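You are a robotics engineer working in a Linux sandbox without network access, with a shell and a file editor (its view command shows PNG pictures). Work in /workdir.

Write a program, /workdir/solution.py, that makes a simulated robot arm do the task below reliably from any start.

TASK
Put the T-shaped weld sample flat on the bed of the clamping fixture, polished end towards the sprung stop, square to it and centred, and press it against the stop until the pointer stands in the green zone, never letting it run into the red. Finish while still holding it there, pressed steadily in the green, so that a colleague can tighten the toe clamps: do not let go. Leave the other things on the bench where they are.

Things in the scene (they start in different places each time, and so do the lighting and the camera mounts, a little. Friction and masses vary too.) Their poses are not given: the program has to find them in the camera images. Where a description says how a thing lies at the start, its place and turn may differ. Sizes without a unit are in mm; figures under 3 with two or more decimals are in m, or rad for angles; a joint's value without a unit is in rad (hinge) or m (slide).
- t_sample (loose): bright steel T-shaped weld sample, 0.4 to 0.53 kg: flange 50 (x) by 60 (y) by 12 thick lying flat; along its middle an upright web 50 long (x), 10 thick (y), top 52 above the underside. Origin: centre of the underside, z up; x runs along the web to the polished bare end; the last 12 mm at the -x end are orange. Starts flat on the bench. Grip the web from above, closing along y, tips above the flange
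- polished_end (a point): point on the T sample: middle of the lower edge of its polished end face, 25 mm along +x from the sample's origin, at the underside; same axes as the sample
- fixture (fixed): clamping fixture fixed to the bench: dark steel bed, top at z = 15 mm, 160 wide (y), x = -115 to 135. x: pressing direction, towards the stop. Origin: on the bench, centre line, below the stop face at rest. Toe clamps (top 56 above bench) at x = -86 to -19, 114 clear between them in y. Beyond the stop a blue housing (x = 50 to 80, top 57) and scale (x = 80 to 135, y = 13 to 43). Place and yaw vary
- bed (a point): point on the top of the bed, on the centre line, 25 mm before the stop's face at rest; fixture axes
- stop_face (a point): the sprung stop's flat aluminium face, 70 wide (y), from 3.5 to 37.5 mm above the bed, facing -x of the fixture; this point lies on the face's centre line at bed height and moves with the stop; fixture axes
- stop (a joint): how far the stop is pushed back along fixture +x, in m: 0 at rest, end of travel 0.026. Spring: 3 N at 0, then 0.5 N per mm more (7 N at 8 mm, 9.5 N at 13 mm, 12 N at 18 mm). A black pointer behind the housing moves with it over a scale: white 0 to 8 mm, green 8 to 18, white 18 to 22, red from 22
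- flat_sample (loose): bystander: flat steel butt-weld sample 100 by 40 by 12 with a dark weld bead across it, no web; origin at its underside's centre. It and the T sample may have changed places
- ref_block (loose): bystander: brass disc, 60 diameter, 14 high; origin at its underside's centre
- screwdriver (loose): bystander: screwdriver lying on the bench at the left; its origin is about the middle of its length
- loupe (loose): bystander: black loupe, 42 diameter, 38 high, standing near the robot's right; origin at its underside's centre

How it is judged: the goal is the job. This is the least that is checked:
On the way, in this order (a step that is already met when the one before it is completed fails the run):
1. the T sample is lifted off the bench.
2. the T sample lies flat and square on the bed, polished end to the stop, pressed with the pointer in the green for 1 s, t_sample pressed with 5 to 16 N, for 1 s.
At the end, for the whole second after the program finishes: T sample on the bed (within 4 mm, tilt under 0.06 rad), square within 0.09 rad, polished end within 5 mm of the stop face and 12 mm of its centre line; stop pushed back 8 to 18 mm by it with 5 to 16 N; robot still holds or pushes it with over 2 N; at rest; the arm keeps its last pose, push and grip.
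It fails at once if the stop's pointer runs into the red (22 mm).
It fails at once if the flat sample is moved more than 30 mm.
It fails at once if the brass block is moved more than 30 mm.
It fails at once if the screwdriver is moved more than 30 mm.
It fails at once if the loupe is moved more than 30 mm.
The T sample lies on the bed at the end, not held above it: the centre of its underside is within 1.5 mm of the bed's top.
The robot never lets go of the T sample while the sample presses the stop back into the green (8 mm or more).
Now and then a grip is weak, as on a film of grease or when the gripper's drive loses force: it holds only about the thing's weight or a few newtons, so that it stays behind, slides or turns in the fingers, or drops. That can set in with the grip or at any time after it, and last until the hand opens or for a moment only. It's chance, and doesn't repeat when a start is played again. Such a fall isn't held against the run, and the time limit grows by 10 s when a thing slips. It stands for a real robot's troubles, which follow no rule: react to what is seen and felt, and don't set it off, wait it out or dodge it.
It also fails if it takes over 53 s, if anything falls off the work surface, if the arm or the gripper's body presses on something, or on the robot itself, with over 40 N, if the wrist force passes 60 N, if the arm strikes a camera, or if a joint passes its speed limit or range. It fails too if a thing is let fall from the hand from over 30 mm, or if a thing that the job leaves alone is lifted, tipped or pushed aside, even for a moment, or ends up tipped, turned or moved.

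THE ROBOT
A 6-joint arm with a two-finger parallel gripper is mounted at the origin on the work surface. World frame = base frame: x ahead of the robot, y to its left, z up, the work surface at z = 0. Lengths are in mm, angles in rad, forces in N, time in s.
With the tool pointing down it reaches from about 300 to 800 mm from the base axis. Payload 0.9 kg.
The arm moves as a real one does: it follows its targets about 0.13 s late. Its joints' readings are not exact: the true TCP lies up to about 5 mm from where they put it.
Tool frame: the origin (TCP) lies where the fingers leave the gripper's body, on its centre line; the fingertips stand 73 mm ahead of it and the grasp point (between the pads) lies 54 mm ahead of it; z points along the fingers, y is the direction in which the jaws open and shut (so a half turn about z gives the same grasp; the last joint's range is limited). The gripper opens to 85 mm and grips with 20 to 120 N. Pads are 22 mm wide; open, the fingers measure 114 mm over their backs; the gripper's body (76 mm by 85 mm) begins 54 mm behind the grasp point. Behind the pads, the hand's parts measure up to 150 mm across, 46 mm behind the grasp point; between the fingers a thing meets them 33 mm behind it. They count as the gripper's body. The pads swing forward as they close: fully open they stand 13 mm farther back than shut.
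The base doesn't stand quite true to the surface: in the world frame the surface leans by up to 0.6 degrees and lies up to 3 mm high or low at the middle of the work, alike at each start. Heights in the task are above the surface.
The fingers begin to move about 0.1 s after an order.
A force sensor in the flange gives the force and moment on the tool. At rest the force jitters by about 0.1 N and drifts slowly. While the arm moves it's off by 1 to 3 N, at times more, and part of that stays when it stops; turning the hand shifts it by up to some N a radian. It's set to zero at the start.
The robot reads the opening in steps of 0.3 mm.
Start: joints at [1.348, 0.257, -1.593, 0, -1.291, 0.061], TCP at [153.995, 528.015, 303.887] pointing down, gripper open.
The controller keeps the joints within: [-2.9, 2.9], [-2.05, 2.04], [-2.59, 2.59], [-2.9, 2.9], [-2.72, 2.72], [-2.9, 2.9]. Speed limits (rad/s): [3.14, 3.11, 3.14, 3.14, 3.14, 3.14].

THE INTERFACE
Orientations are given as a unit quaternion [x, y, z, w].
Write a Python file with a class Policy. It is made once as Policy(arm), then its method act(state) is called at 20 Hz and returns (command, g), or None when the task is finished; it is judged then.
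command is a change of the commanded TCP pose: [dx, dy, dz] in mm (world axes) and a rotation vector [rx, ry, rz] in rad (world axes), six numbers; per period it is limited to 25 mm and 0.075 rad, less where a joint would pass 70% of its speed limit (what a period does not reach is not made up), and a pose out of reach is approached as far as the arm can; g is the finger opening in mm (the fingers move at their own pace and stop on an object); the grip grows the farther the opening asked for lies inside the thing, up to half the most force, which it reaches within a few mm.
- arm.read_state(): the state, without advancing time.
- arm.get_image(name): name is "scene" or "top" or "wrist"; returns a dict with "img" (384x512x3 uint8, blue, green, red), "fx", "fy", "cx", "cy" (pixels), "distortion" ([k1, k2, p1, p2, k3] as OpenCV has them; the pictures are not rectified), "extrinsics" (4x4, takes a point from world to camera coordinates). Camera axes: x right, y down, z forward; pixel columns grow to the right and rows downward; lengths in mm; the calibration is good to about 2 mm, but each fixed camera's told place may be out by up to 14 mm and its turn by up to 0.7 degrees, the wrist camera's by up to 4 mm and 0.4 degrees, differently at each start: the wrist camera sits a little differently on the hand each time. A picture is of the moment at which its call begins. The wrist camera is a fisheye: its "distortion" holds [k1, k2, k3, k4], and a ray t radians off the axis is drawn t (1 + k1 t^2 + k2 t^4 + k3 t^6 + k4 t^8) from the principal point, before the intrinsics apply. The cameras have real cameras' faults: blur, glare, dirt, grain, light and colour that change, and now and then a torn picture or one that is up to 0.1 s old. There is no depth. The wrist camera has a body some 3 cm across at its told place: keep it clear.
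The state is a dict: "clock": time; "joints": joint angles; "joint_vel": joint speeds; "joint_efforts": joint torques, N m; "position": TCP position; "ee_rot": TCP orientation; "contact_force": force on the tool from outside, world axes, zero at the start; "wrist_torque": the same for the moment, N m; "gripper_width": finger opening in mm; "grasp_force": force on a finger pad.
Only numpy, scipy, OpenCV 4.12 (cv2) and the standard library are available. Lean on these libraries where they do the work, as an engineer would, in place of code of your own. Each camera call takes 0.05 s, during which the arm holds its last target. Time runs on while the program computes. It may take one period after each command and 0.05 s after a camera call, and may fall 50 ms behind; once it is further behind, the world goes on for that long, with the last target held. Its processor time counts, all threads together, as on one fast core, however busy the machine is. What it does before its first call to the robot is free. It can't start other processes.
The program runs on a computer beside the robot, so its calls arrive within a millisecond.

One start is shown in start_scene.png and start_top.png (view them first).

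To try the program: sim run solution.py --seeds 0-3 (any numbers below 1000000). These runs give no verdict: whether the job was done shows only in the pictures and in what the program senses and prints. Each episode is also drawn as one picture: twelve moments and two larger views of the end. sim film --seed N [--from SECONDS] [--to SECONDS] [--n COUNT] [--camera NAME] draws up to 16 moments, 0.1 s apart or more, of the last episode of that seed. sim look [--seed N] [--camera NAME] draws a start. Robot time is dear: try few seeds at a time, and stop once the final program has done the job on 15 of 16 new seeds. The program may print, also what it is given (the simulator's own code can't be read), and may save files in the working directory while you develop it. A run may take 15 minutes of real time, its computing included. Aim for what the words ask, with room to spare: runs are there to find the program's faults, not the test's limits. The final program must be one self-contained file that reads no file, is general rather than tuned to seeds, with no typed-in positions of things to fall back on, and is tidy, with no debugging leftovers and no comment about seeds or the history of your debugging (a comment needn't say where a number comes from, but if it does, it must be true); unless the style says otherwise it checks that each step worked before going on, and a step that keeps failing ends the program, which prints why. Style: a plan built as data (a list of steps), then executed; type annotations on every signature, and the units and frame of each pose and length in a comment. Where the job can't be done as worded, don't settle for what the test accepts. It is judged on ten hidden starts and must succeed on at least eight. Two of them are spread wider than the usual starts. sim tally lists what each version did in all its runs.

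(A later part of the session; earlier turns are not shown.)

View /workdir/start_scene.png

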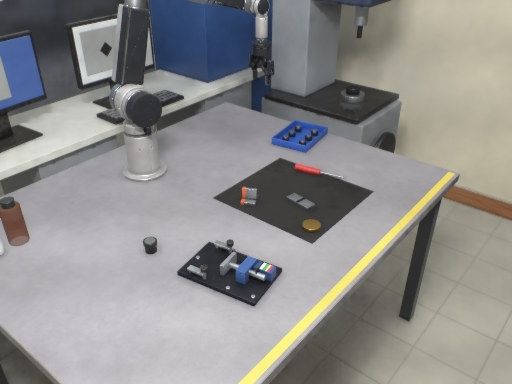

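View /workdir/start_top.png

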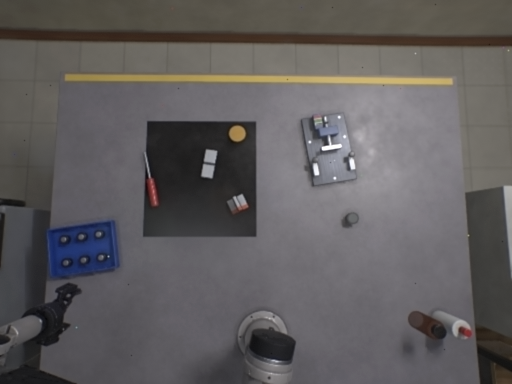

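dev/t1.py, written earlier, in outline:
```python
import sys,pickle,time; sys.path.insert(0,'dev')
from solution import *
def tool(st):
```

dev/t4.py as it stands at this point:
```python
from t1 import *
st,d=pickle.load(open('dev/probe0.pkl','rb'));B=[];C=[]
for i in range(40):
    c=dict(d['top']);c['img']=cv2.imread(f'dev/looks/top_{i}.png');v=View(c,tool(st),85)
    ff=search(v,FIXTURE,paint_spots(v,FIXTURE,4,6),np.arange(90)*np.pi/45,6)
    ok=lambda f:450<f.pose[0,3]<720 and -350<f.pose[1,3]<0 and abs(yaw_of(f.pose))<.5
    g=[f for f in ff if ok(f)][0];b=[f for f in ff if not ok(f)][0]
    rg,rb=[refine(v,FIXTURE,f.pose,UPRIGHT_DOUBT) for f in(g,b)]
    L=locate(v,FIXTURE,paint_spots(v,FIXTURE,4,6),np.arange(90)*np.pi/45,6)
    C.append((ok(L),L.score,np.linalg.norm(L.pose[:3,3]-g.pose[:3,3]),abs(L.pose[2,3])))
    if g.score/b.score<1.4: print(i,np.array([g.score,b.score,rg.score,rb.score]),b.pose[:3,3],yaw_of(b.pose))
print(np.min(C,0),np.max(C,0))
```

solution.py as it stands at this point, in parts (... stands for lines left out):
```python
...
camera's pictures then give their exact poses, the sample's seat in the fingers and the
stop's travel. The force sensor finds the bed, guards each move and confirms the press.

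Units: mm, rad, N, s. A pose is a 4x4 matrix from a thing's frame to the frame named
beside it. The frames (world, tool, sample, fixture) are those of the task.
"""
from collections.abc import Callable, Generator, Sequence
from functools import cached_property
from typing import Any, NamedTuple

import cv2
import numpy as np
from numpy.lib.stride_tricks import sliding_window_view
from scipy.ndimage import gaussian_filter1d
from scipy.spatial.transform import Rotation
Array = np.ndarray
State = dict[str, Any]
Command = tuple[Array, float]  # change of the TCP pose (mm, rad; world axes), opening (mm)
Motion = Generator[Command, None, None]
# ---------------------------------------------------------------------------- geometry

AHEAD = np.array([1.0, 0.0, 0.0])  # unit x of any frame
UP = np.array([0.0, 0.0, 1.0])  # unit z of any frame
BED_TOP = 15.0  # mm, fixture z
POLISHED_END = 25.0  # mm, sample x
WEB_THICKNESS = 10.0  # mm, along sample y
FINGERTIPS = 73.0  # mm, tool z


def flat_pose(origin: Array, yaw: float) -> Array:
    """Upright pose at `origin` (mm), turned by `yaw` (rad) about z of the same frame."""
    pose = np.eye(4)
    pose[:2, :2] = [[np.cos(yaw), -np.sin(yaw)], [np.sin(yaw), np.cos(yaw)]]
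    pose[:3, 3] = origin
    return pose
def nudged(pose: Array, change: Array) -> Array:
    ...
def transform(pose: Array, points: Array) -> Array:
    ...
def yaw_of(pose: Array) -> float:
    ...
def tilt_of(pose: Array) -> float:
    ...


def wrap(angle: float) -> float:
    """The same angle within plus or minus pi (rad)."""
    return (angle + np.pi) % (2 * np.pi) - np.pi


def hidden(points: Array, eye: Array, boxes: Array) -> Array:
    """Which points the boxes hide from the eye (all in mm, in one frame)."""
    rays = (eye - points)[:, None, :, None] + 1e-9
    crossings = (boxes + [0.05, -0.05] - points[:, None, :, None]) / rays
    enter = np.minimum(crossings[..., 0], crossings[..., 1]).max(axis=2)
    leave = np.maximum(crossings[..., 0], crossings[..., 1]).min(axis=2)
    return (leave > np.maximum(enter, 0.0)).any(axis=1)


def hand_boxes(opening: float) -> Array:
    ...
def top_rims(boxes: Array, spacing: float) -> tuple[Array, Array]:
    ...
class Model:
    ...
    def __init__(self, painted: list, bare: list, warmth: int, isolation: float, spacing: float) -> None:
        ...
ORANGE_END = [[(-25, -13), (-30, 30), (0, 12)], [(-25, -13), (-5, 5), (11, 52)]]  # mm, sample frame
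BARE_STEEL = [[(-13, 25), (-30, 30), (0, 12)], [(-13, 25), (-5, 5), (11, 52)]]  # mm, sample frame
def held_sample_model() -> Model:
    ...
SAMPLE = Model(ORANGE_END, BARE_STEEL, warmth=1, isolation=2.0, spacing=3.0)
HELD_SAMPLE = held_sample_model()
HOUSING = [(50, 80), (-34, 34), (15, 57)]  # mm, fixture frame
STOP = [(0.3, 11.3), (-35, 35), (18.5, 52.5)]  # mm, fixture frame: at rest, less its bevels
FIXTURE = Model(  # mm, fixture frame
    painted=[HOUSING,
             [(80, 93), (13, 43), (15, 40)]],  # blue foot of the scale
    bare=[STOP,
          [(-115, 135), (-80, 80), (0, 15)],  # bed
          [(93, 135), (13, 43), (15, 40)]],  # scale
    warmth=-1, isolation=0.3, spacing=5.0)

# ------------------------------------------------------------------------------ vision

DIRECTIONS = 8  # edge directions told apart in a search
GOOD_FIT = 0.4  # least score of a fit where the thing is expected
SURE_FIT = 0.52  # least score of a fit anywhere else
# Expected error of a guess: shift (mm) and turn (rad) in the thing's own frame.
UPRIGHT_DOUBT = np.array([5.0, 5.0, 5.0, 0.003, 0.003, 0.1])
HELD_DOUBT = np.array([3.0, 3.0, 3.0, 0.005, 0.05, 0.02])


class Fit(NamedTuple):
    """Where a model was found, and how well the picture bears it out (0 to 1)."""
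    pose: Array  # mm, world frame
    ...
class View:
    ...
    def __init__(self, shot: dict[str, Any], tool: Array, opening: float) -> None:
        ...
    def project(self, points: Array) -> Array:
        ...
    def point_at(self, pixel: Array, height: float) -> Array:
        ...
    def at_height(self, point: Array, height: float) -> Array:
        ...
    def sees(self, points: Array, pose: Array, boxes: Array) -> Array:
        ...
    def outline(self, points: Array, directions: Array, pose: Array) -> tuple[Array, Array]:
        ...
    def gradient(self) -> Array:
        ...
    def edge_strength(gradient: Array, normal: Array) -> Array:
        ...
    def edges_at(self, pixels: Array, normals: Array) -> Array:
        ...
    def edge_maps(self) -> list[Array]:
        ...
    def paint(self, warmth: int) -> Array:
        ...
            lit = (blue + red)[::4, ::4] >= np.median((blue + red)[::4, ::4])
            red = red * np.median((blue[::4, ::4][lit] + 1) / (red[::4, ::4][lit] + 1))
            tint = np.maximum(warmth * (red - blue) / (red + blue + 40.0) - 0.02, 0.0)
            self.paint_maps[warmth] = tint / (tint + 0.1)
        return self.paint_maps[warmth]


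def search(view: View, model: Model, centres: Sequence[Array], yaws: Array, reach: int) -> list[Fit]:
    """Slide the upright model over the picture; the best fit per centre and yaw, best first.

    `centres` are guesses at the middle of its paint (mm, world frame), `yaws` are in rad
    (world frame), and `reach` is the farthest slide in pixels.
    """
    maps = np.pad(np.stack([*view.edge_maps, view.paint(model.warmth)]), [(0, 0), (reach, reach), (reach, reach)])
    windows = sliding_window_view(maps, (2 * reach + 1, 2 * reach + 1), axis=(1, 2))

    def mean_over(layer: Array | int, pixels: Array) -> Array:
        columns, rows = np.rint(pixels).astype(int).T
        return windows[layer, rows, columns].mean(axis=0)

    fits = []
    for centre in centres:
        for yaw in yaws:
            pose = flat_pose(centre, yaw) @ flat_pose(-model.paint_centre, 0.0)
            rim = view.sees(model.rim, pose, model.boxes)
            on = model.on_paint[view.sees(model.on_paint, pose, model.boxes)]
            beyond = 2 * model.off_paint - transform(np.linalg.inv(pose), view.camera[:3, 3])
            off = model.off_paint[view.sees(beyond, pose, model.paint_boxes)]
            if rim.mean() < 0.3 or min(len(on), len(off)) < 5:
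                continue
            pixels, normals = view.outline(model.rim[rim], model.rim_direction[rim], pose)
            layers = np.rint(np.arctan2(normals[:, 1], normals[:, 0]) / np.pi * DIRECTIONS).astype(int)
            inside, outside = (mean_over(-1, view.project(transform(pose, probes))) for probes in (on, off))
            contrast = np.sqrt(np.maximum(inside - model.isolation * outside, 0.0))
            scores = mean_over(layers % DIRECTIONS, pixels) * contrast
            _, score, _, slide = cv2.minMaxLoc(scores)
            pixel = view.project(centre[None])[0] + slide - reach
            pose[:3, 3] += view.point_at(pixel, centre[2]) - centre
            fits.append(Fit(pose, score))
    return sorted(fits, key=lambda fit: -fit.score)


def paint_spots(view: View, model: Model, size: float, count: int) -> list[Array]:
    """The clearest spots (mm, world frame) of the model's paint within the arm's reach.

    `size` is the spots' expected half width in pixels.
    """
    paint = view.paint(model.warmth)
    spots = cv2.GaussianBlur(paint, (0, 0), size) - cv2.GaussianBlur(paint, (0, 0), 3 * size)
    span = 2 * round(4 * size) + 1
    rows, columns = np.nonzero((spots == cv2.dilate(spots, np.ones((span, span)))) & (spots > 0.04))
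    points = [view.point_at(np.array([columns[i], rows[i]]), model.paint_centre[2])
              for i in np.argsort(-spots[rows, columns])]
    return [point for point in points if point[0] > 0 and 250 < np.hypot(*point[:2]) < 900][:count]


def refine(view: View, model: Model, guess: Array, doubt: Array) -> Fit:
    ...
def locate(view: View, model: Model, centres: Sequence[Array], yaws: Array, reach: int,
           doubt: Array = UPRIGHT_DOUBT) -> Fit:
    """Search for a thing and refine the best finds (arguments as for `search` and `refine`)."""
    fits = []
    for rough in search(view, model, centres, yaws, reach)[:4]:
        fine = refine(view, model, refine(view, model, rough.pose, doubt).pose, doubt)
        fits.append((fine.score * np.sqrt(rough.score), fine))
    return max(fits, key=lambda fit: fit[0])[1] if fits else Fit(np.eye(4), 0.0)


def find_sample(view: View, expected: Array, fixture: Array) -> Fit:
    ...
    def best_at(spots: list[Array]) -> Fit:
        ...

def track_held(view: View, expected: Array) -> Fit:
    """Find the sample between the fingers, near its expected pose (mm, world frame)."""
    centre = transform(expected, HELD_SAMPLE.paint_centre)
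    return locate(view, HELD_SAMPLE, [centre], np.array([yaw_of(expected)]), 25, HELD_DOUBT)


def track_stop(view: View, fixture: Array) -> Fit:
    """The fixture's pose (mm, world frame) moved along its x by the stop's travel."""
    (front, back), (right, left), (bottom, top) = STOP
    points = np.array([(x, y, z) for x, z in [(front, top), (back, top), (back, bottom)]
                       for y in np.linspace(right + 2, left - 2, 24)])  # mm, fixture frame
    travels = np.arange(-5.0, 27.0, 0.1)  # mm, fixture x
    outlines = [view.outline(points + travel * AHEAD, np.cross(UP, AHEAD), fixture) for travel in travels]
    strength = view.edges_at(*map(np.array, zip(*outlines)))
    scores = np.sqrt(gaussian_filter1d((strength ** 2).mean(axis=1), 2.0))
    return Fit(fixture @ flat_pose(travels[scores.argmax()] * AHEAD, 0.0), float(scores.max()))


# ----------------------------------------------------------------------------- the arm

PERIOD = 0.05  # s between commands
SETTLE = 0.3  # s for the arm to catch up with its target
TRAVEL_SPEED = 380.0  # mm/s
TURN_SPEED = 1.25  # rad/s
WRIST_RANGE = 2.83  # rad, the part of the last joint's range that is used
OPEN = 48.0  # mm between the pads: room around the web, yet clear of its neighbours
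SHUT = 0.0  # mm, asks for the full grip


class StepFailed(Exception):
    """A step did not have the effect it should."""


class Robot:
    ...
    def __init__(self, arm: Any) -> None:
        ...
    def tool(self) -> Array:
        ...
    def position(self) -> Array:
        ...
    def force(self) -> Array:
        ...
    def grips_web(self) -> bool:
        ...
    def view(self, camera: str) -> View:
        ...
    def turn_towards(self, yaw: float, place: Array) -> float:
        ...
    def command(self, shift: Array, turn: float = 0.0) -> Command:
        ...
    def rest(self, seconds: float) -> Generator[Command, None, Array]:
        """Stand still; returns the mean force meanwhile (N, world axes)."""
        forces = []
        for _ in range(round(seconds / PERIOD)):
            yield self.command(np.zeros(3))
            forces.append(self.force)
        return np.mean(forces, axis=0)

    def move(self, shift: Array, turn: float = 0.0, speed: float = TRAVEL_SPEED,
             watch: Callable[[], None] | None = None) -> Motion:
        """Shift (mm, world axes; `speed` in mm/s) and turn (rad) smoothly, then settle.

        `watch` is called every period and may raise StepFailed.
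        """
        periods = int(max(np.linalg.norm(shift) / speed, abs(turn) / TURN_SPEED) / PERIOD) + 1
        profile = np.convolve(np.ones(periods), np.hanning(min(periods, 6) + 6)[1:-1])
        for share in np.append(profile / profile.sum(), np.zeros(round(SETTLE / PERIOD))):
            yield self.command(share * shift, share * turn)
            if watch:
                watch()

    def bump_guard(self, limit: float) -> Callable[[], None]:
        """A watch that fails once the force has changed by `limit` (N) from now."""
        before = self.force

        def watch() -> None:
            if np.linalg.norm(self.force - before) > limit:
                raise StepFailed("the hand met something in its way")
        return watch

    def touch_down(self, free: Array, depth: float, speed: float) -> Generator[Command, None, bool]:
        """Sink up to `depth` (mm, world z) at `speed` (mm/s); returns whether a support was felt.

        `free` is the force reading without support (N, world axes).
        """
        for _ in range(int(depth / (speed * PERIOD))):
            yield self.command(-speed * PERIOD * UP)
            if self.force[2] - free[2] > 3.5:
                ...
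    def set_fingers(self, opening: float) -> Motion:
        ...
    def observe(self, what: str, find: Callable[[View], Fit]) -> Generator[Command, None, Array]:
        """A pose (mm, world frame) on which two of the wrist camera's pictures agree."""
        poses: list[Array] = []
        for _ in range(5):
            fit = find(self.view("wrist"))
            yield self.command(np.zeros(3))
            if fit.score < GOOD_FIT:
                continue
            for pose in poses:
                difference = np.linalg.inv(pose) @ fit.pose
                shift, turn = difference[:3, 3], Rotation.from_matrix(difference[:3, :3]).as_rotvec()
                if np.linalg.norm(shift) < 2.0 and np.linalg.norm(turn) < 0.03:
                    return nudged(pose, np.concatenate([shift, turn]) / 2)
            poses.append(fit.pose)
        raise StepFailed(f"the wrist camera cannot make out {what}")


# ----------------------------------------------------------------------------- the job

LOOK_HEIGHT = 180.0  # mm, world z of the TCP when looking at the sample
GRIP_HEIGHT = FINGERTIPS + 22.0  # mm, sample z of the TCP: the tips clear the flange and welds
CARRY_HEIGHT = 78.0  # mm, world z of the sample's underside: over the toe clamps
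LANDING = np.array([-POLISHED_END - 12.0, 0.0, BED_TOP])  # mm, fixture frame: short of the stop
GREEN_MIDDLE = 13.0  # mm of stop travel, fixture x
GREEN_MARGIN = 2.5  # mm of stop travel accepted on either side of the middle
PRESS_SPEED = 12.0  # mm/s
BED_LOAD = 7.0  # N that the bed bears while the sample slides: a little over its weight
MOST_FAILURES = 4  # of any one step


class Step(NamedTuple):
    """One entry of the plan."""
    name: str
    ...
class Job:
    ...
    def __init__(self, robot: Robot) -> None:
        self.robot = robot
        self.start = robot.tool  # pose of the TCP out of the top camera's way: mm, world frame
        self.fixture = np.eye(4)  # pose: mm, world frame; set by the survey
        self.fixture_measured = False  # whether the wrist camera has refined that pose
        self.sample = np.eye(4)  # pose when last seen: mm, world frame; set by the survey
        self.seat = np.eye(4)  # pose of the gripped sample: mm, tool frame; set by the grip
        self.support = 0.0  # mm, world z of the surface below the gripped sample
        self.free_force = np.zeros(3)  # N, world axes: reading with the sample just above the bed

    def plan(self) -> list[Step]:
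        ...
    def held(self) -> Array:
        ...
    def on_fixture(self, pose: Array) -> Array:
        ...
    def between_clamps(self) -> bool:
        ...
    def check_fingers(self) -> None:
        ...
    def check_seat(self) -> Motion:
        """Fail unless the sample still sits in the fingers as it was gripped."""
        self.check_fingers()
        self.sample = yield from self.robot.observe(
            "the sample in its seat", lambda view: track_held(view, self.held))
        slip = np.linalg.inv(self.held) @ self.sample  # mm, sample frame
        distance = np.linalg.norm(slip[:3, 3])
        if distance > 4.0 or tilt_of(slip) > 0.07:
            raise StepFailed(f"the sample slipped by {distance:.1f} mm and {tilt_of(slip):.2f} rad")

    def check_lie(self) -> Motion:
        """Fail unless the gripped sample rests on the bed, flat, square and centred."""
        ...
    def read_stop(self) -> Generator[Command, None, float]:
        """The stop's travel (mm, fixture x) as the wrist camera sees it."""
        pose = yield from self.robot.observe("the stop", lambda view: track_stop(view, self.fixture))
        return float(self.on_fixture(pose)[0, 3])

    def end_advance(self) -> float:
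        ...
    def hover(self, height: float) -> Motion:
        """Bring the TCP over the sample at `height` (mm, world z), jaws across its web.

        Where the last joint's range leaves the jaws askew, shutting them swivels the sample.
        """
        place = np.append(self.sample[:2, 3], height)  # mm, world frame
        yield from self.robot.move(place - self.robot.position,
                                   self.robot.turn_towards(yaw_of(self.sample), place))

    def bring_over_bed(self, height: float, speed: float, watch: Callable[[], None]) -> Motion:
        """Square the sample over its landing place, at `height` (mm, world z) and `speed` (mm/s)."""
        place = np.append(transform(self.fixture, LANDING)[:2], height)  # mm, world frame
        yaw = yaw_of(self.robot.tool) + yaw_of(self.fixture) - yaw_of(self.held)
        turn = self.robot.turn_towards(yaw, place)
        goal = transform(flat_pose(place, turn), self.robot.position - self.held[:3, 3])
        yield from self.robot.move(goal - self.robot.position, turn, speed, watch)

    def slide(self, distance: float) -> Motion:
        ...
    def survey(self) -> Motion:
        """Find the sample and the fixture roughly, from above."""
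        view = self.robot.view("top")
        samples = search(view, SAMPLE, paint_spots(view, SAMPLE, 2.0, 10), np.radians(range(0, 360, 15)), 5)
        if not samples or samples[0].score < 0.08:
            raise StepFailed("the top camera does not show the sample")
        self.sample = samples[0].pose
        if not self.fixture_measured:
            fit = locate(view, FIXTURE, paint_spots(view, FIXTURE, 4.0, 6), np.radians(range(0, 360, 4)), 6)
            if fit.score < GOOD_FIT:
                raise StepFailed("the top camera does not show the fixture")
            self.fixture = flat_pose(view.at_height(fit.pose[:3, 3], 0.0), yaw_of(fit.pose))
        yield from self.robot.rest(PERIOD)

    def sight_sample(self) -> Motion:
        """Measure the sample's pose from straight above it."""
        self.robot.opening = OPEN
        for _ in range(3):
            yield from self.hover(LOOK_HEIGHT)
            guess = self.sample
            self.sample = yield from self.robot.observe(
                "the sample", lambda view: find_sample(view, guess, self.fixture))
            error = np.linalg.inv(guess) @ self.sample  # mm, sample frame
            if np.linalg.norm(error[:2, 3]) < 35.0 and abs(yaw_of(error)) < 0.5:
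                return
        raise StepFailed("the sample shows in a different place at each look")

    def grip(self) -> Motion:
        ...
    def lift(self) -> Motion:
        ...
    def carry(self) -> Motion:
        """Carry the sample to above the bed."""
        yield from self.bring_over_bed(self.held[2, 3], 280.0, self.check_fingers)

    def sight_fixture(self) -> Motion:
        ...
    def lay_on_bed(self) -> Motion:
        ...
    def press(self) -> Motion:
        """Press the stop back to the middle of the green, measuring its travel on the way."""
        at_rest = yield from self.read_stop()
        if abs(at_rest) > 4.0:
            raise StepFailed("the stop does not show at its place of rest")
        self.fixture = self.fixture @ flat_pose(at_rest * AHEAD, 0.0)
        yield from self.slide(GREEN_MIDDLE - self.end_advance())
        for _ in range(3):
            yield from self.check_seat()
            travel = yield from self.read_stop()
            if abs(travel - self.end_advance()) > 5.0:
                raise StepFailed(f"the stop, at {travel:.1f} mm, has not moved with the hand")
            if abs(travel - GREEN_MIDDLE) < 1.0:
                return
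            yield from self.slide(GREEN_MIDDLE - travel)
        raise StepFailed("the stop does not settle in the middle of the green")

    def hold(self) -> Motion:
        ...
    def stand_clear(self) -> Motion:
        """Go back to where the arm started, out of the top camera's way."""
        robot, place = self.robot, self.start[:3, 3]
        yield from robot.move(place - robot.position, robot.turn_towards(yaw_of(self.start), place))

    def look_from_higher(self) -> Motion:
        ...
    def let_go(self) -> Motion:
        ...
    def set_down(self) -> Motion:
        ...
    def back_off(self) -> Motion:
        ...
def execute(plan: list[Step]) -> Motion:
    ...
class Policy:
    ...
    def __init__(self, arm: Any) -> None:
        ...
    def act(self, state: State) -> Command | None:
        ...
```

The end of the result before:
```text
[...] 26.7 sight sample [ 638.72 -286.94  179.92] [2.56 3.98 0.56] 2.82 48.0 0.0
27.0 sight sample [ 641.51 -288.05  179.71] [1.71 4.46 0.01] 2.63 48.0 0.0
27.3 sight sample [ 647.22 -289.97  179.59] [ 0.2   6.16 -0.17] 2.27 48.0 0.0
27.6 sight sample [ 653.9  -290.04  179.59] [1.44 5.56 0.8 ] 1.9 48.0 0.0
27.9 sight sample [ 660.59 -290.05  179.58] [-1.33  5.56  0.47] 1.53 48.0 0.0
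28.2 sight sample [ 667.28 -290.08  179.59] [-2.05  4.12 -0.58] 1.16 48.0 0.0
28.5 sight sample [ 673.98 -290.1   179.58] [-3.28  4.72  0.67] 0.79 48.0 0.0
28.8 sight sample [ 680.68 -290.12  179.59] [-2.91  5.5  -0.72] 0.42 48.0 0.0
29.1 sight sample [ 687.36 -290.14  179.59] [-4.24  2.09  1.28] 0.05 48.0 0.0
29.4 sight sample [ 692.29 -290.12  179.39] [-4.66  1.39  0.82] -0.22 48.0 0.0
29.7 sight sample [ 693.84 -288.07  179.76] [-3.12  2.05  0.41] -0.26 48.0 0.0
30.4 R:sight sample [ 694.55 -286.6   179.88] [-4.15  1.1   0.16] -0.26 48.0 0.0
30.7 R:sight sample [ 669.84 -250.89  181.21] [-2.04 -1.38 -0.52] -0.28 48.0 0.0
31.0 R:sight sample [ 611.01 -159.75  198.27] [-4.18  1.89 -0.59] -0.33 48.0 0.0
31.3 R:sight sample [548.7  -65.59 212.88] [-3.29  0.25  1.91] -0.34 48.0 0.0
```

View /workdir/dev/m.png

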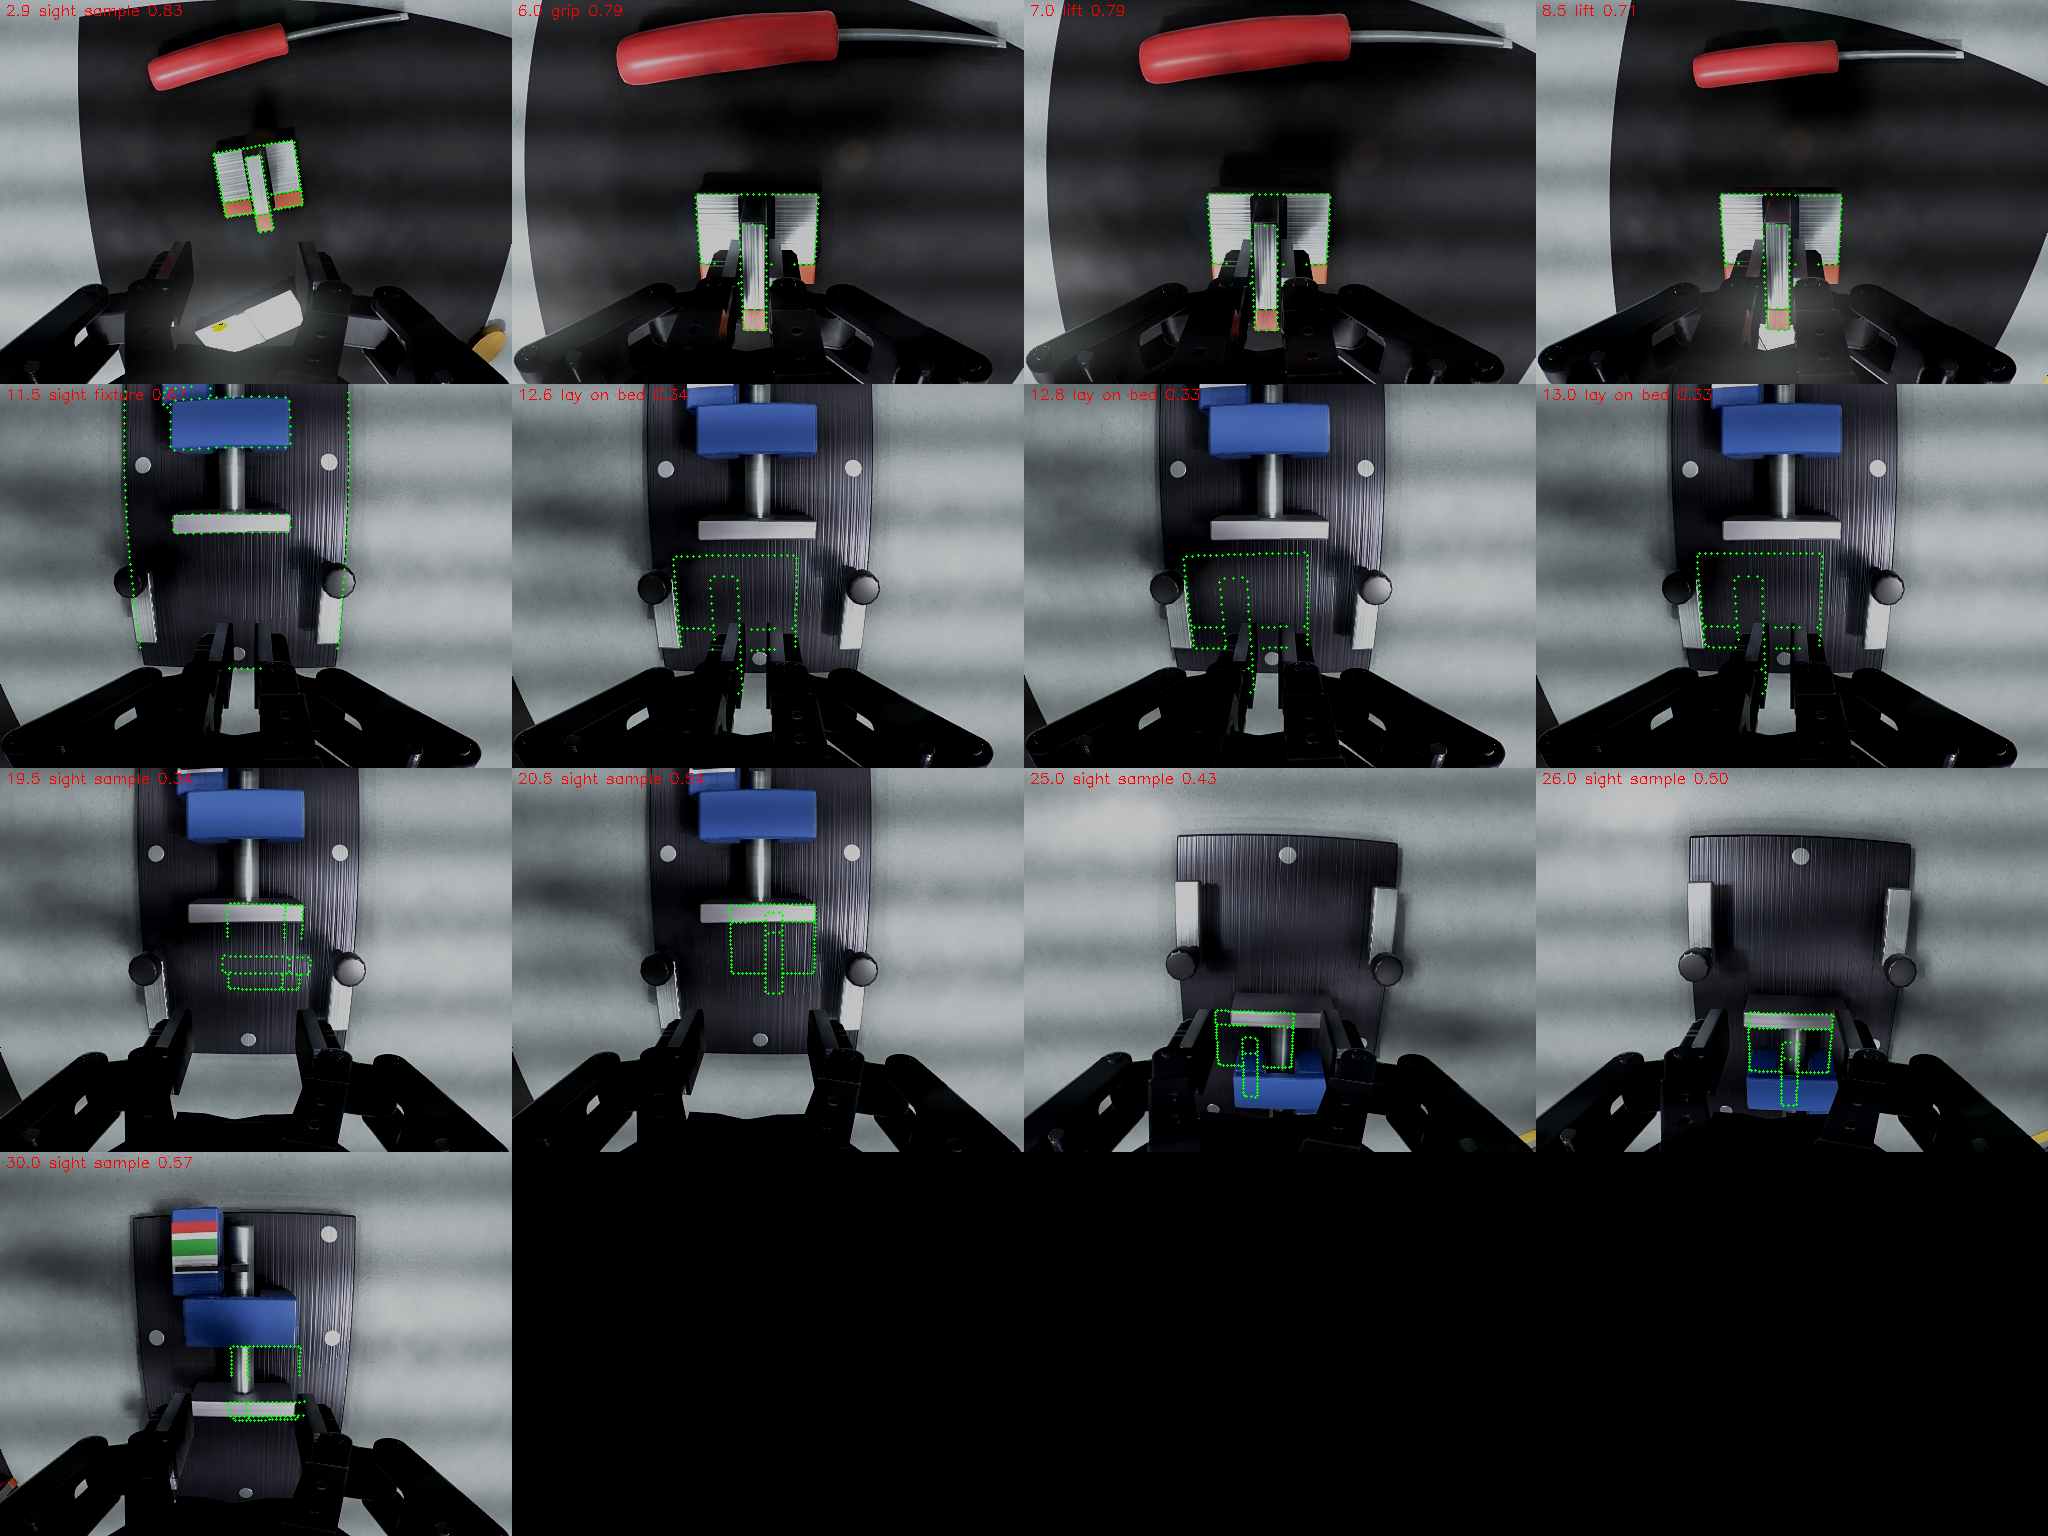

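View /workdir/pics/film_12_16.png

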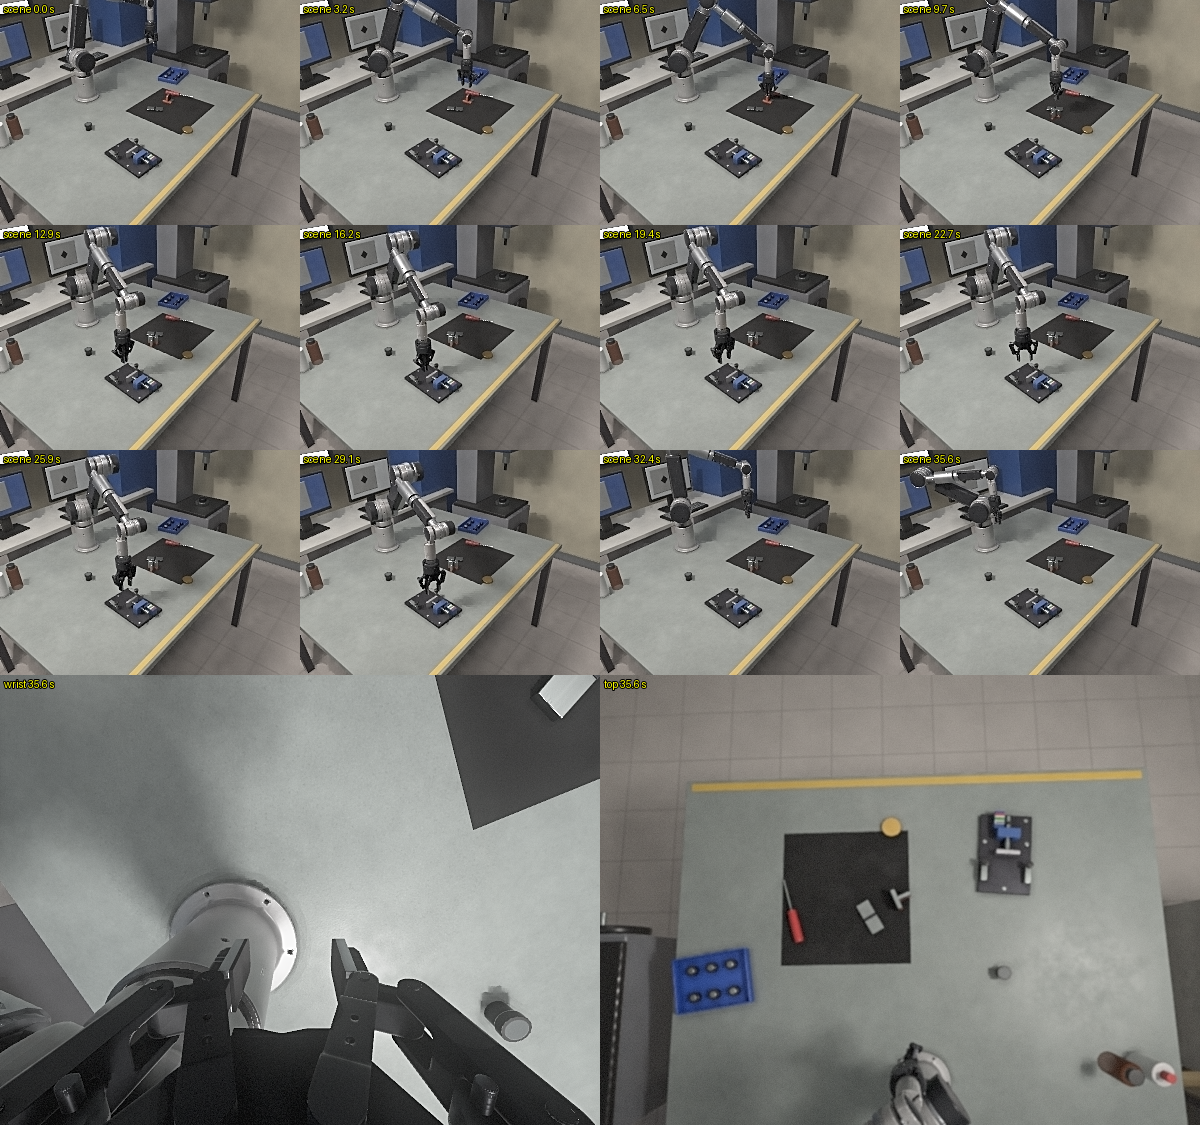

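```bash
cd /workdir; python3 - <<'E'
s=open('solution.py').read()
def rep(a,b):
    global s
    assert s.count(a)==1,(s.count(a),a); s=s.replace(a,b)
# paint is required of every fit
rep('''            on = model.on_paint[view.sees(model.on_paint, pose, model.boxes)]
            beyond = 2 * model.off_paint - transform(np.linalg.inv(pose), view.camera[:3, 3])
            off = model.off_paint[view.sees(beyond, pose, model.paint_boxes)]
''','''            on, off = paint_probes(view, model, pose)
''')
rep('''            inside, outside = (mean_over(-1, view.project(transform(pose, probes))) for probes in (on, off))
            contrast = np.sqrt(np.maximum(inside - model.isolation * outside, 0.0))
            scores = mean_over(layers % DIRECTIONS, pixels) * contrast
''','''            contrast = mean_over(-1, on) - model.isolation * mean_over(-1, off)
            scores = mean_over(layers % DIRECTIONS, pixels) * np.sqrt(np.maximum(contrast, 0.0))
''')
rep('''def search(view''','''def paint_probes(view: View, model: Model, pose: Array) -> tuple[Array, Array]:
    """Pixels that should show paint at this pose (mm, world frame), and pixels that should not."""
    beyond = 2 * model.off_paint - transform(np.linalg.inv(pose), view.camera[:3, 3])
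    return (view.project(transform(pose, model.on_paint))[view.sees(model.on_paint, pose, model.boxes)],
            view.project(transform(pose, model.off_paint))[view.sees(beyond, pose, model.paint_boxes)])


def paint_contrast(view: View, model: Model, pose: Array) -> float:
    """How well (up to 1) the paint stands out where this pose (mm, world frame) puts it."""
    probes = [np.rint(pixels).astype(int) for pixels in paint_probes(view, model, pose)]
    if min(map(len, probes)) == 0:
        return 0.0
    on, off = (view.paint(model.warmth)[pixels[:, 1], pixels[:, 0]].mean() for pixels in probes)
    return float(on - model.isolation * off)


def search(view''')
rep('''        fits.append((fine.score * np.sqrt(rough.score), fine))
''','''        score = fine.score * float(np.clip(paint_contrast(view, model, fine.pose) / CLEAR_PAINT, 0.0, 1.0))
        fits.append((score * np.sqrt(rough.score), Fit(fine.pose, score)))
''')
rep("anywhere else\n","anywhere else\nCLEAR_PAINT = 0.15  # paint contrast below which a fit loses score\n")
rep("of the model's paint within the arm's reach.","of the model's paint within reach ahead of the arm.")
rep('''    return [point for point in points if point[0] > 0 and 250 < np.hypot(*point[:2]) < 900][:count]''',
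'''    return [point for point in points if 2 * point[0] > abs(point[1])
            and NEAREST - 20 < np.hypot(*point[:2]) < FARTHEST + 100][:count]''')
rep("FINGERTIPS = 73.0  # mm, tool z\n","FINGERTIPS = 73.0  # mm, tool z\nNEAREST, FARTHEST = 300.0, 800.0  # mm from the world z axis: the arm's reach\n")
rep('''def hidden(''','''def arc(shift: Array, bow: Array, progress: Array) -> Array:
    """Offsets at `progress` (0 to 1) along a shift bent aside by `bow` midway (mm, world axes)."""
    return np.outer(progress, shift) + np.outer(4 * progress * (1 - progress), bow)


def hidden(''')
rep('''# ----------------------------------------------------------------------------- the arm''','''def clearest_bow(view: View, start: Array, end: Array) -> Array:
    """The bend (see `arc`) of the way over the bench that passes over the fewest things.

    `view` is from above; `start`, `end` and the result are in mm in the world frame.
    """
    steepness = np.linalg.norm(cv2.GaussianBlur(view.gradient, (0, 0), 1.0), axis=2)
    clearance = cv2.distanceTransform((steepness < 0.05).astype(np.uint8), cv2.DIST_L2, 3)
    clearance *= view.camera[2, 3] / view.matrix[0, 0]  # mm on the bench to the nearest edge
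    risk = np.clip((60.0 - clearance) / 30.0, 0.0, 1.0)

    def cost(bow: Array) -> float:
        way = (start + arc(end - start, bow, np.linspace(0, 1, 40))) * [1, 1, 0]  # mm, world frame
        radii = np.linalg.norm(way, axis=1)
        if bow.any() and (radii.min() < NEAREST + 40 or radii.max() > FARTHEST - 40):
            return np.inf
        risks = map_coordinates(risk, view.project(way[1:]).T[::-1], order=1, cval=1.0)
        return float(np.linalg.norm(np.diff(way, axis=0), axis=1) @ (risks + 0.2))

    bends = np.arange(-140.0, 141.0, 20.0)  # mm, world x and y
    return min((np.array([x, y, 0.0]) for x in bends for y in bends), key=cost)


# ----------------------------------------------------------------------------- the arm''')
a=s.index("    def move(self"); b=s.index("    def bump_guard")
s=s[:a]+'''    def move(self, shift: Array, turn: float = 0.0, speed: float = TRAVEL_SPEED,
             watch: Callable[[], None] | None = None, bow: Array = STRAIGHT) -> Motion:
        """Shift (mm, world axes; `speed` in mm/s) and turn (rad) smoothly, then settle.

        `watch` is called every period and may raise StepFailed; for `bow` see `arc`.
        """
        way = arc(shift, bow, np.linspace(0, 1, 50))  # mm, world axes
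        covered = np.append(0.0, np.cumsum(np.linalg.norm(np.diff(way, axis=0), axis=1)))  # mm along it
        periods = int(max(covered[-1] / speed, abs(turn) / TURN_SPEED) / PERIOD) + 1
        profile = np.convolve(np.ones(periods), np.hanning(min(periods, 6) + 6)[1:-1])
        shares = np.append(profile / profile.sum(), np.zeros(round(SETTLE / PERIOD)))
        targets = np.column_stack([np.interp(np.cumsum(shares) * covered[-1], covered, axis) for axis in way.T])
        for step, share in zip(np.diff(targets, axis=0, prepend=0.0), shares):
            yield self.command(step, share * turn)
            if watch:
                watch()

    def swing_to(self, place: Array, yaw: float) -> Motion:
        """Take the TCP around the base to `place` (mm), as near `yaw` (rad) as it can (world frame)."""
        middle = (self.position + place) * [0.5, 0.5, 0.0]  # mm, world frame
        radius = (np.hypot(*self.position[:2]) + np.hypot(*place[:2])) / 2  # mm from the world z axis
        yield from self.move(place - self.position, self.turn_towards(yaw, place),
                             bow=middle * (radius / np.linalg.norm(middle) - 1))

'''+s[b:]
rep("SHUT = 0.0","STRAIGHT = np.zeros(3)  # mm, world axes: no bend in a move\nSHUT = 0.0")
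rep('''        place = np.append(self.sample[:2, 3], height)  # mm, world frame
        yield from self.robot.move(place - self.robot.position,
                                   self.robot.turn_towards(yaw_of(self.sample), place))
''','''        yield from self.robot.swing_to(np.append(self.sample[:2, 3], height), yaw_of(self.sample))
''')
rep('''        robot, place = self.robot, self.start[:3, 3]
        yield from robot.move(place - robot.position, robot.turn_towards(yaw_of(self.start), place))
''','''        yield from self.robot.swing_to(self.start[:3, 3], yaw_of(self.start))
''')
rep("speed: float, watch: Callable[[], None]) -> Motion:","speed: float, watch: Callable[[], None],\n                       bow: Array = STRAIGHT) -> Motion:")
rep("turn, speed, watch)","turn, speed, watch, bow)")
rep('''        """Carry the sample to above the bed."""
        yield from self.bring_over_bed(self.held[2, 3], 280.0, self.check_fingers)
''','''        """Carry the sample to above the bed, over bare bench as far as possible."""
        if not self.between_clamps():
            bow = clearest_bow(self.overview, self.held[:3, 3], transform(self.fixture, LANDING))
            yield from self.bring_over_bed(self.held[2, 3], CARRY_SPEED, self.check_fingers, bow)
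''')
rep("LANDING = np","CARRY_SPEED = 230.0  # mm/s\nLANDING = np")
rep('''        view = self.robot.view("top")''','''        view = self.overview = self.robot.view("top")''')
rep('''        self.fixture = np.eye(4)''','''        self.overview: View | None = None  # the top camera's picture; set by the survey
        self.fixture = np.eye(4)''')
rep('''            self.sample = yield from self.robot.observe(
                "the sample", lambda view: find_sample(view, guess, self.fixture))
''','''            find = partial(find_sample, expected=guess, fixture=self.fixture)
            try:
                self.sample = yield from self.robot.observe("the sample", find)
            except StepFailed:
                yield from self.robot.move(100.0 * UP)  # for a wider view
                self.sample = yield from self.robot.observe("the sample", find)
''')
rep("import cached_property","import cached_property, partial")
rep('''        for _ in range(5):
            fit = find''','''        for taken in range(6):
            if taken >= 3 and not poses:
                break
            fit = find''')
rep('''{tilt_of(slip):.2f} rad")
''','''{tilt_of(slip):.2f} rad")
        if self.robot.state["grasp_force"] < FIRM_GRIP:
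            raise StepFailed("the grip has lost its force")
''')
rep("BED_LOAD = 7","FIRM_GRIP = 15.0  # N on a pad, at least\nBED_LOAD = 7")
rep('''def track_stop(view: View, fixture: Array) -> Fit:
    """The fixture's pose (mm, world frame) moved along its x by the stop's travel."""''','''def track_stop(view: View, fixture: Array, expected: float) -> Fit:
    """The fixture's pose (mm, world frame) moved along its x by the stop's travel.

    The travel is sought around `expected` (mm, fixture x).
    """''')
rep("np.arange(-5.0, 27.0, 0.1)","np.arange(max(expected - 9.0, -5.0), expected + 9.0, 0.1)")
rep('''        pose = yield from self.robot.observe("the stop", lambda view: track_stop(view, self.fixture))''','''        expected = max(self.end_advance(), 0.0)
        pose = yield from self.robot.observe("the stop", lambda view: track_stop(view, self.fixture, expected))''')
rep('''- self.end_advance())
        yield from self.let_go()''','''- self.end_advance())
        if (yield from self.read_stop()) > 6.0:
            raise StepFailed("the sample still presses the stop back")
        yield from self.let_go()''')
open('solution.py','w').write(s)
E
cat > dev/t8.py <<'E'
from t1 import *
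import glob
for fn in sorted(glob.glob('dev/logs/*'))+['dev/first.pkl']:
    L=pickle.load(open(fn,'rb'));D={}
    for s in L['shots']:
        w=s.get('what','the stop')
        if w=='the stop': continue
        v=View(s['c'],s['tool'],s['st']['gripper_width']);m={'the sample':SAMPLE,'the fixture':FIXTURE}.get(w,HELD_SAMPLE)
        D.setdefault(w[:13],[]).append(paint_contrast(v,m,s['pose']))
    print(fn,{k:np.sort(x)[[0,len(x)//2,-3 if len(x)>2 else -1]].round(2).tolist() for k,x in D.items()})
st,d=pickle.load(open('dev/probe0.pkl','rb'));out=[];S=[]
for i in range(40):
    c=dict(d['top']);c['img']=cv2.imread(f'dev/looks/top_{i}.png');v=View(c,tool(st),85)
    fs=search(v,SAMPLE,paint_spots(v,SAMPLE,2,10),np.arange(24)*np.pi/12,5)[0]
    f=locate(v,FIXTURE,paint_spots(v,FIXTURE,4,6),np.arange(90)*np.pi/45,6);t0=time.process_time()
    a,b=fs.pose[:3,3],transform(f.pose,LANDING);bow=clearest_bow(v,a,b);S.append((fs.score,f.score,paint_contrast(v,FIXTURE,f.pose),time.process_time()-t0))
    im=c['img'].copy();cv2.polylines(im,[np.rint(v.project(a+arc(b-a,bow,np.linspace(0,1,30)))).astype(np.int32)],False,(0,255,0));out.append(im[90:270,120:410])
print(np.min(S,0),np.max(S,0))
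cv2.imwrite('dev/o.png',np.vstack([np.hstack(out[i:i+5]) for i in range(0,40,5)]))
E
python3 dev/t8.py
```

View /workdir/dev/o.png

```text
dev/logs/1872.pkl {'the sample': [0.69, 0.7, 0.7], 'the sample in': [0.81, 0.82, 0.82], 'the fixture': [0.51, 0.51, 0.51]}
dev/logs/4367.pkl {'the sample': [0.0, 0.05, 0.07], 'the sample in': [0.0, 0.41, 0.59], 'the fixture': [0.72, 0.72, 0.72]}
dev/logs/63554.pkl {'the sample': [0.73, 0.75, 0.75], 'the sample in': [0.74, 0.76, 0.79], 'the fixture': [0.66, 0.66, 0.66]}
dev/logs/72719.pkl {'the sample': [0.77, 0.77, 0.77], 'the sample in': [0.79, 0.79, 0.83], 'the fixture': [0.73, 0.73, 0.73]}
dev/logs/73390.pkl {'the sample': [0.72, 0.72, 0.72], 'the sample in': [0.49, 0.59, 0.6], 'the fixture': [0.73, 0.73, 0.73]}
dev/logs/73646.pkl {'the sample': [0.41, 0.41, 0.41], 'the sample in': [0.67, 0.69, 0.75], 'the fixture': [0.57, 0.57, 0.57]}
dev/logs/79046.pkl {'the sample': [0.75, 0.8, 0.77], 'the sample in': [0.52, 0.83, 0.84], 'the fixture': [0.69, 0.69, 0.69]}
dev/logs/94949.pkl {'the sample': [0.75, 0.75, 0.75], 'the sample in': [0.71, 0.84, 0.84], 'the fixture': [0.7, 0.71, 0.71]}
dev/first.pkl {'the sample': [0.67, 0.77, 0.77], 'the sample in': [0.28, 0.53, 0.78], 'the fixture': [0.66, 0.66, 0.66]}
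Traceback (most recent call last):
  File "/workdir/dev/t8.py", line 16, in <module>
    a,b=fs.pose[:3,3],transform(f.pose,LANDING);bow=clearest_bow(v,a,b);S.append((fs.score,f.score,paint_contrast(v,FIXTURE,f.pose),time.process_time()-t0))
                                                    ~~~~~~~~~~~~^^^^^^^
  File "/workdir/solution.py", line 419, in clearest_bow
    return min((np.array([x, y, 0.0]) for x in bends for y in bends), key=cost)
  File "/workdir/solution.py", line 415, in cost
    risks = map_coordinates(risk, view.project(way[1:]).T[::-1], order=1, cval=1.0)
            ^^^^^^^^^^^^^^^
NameError: name 'map_coordinates' is not defined
```

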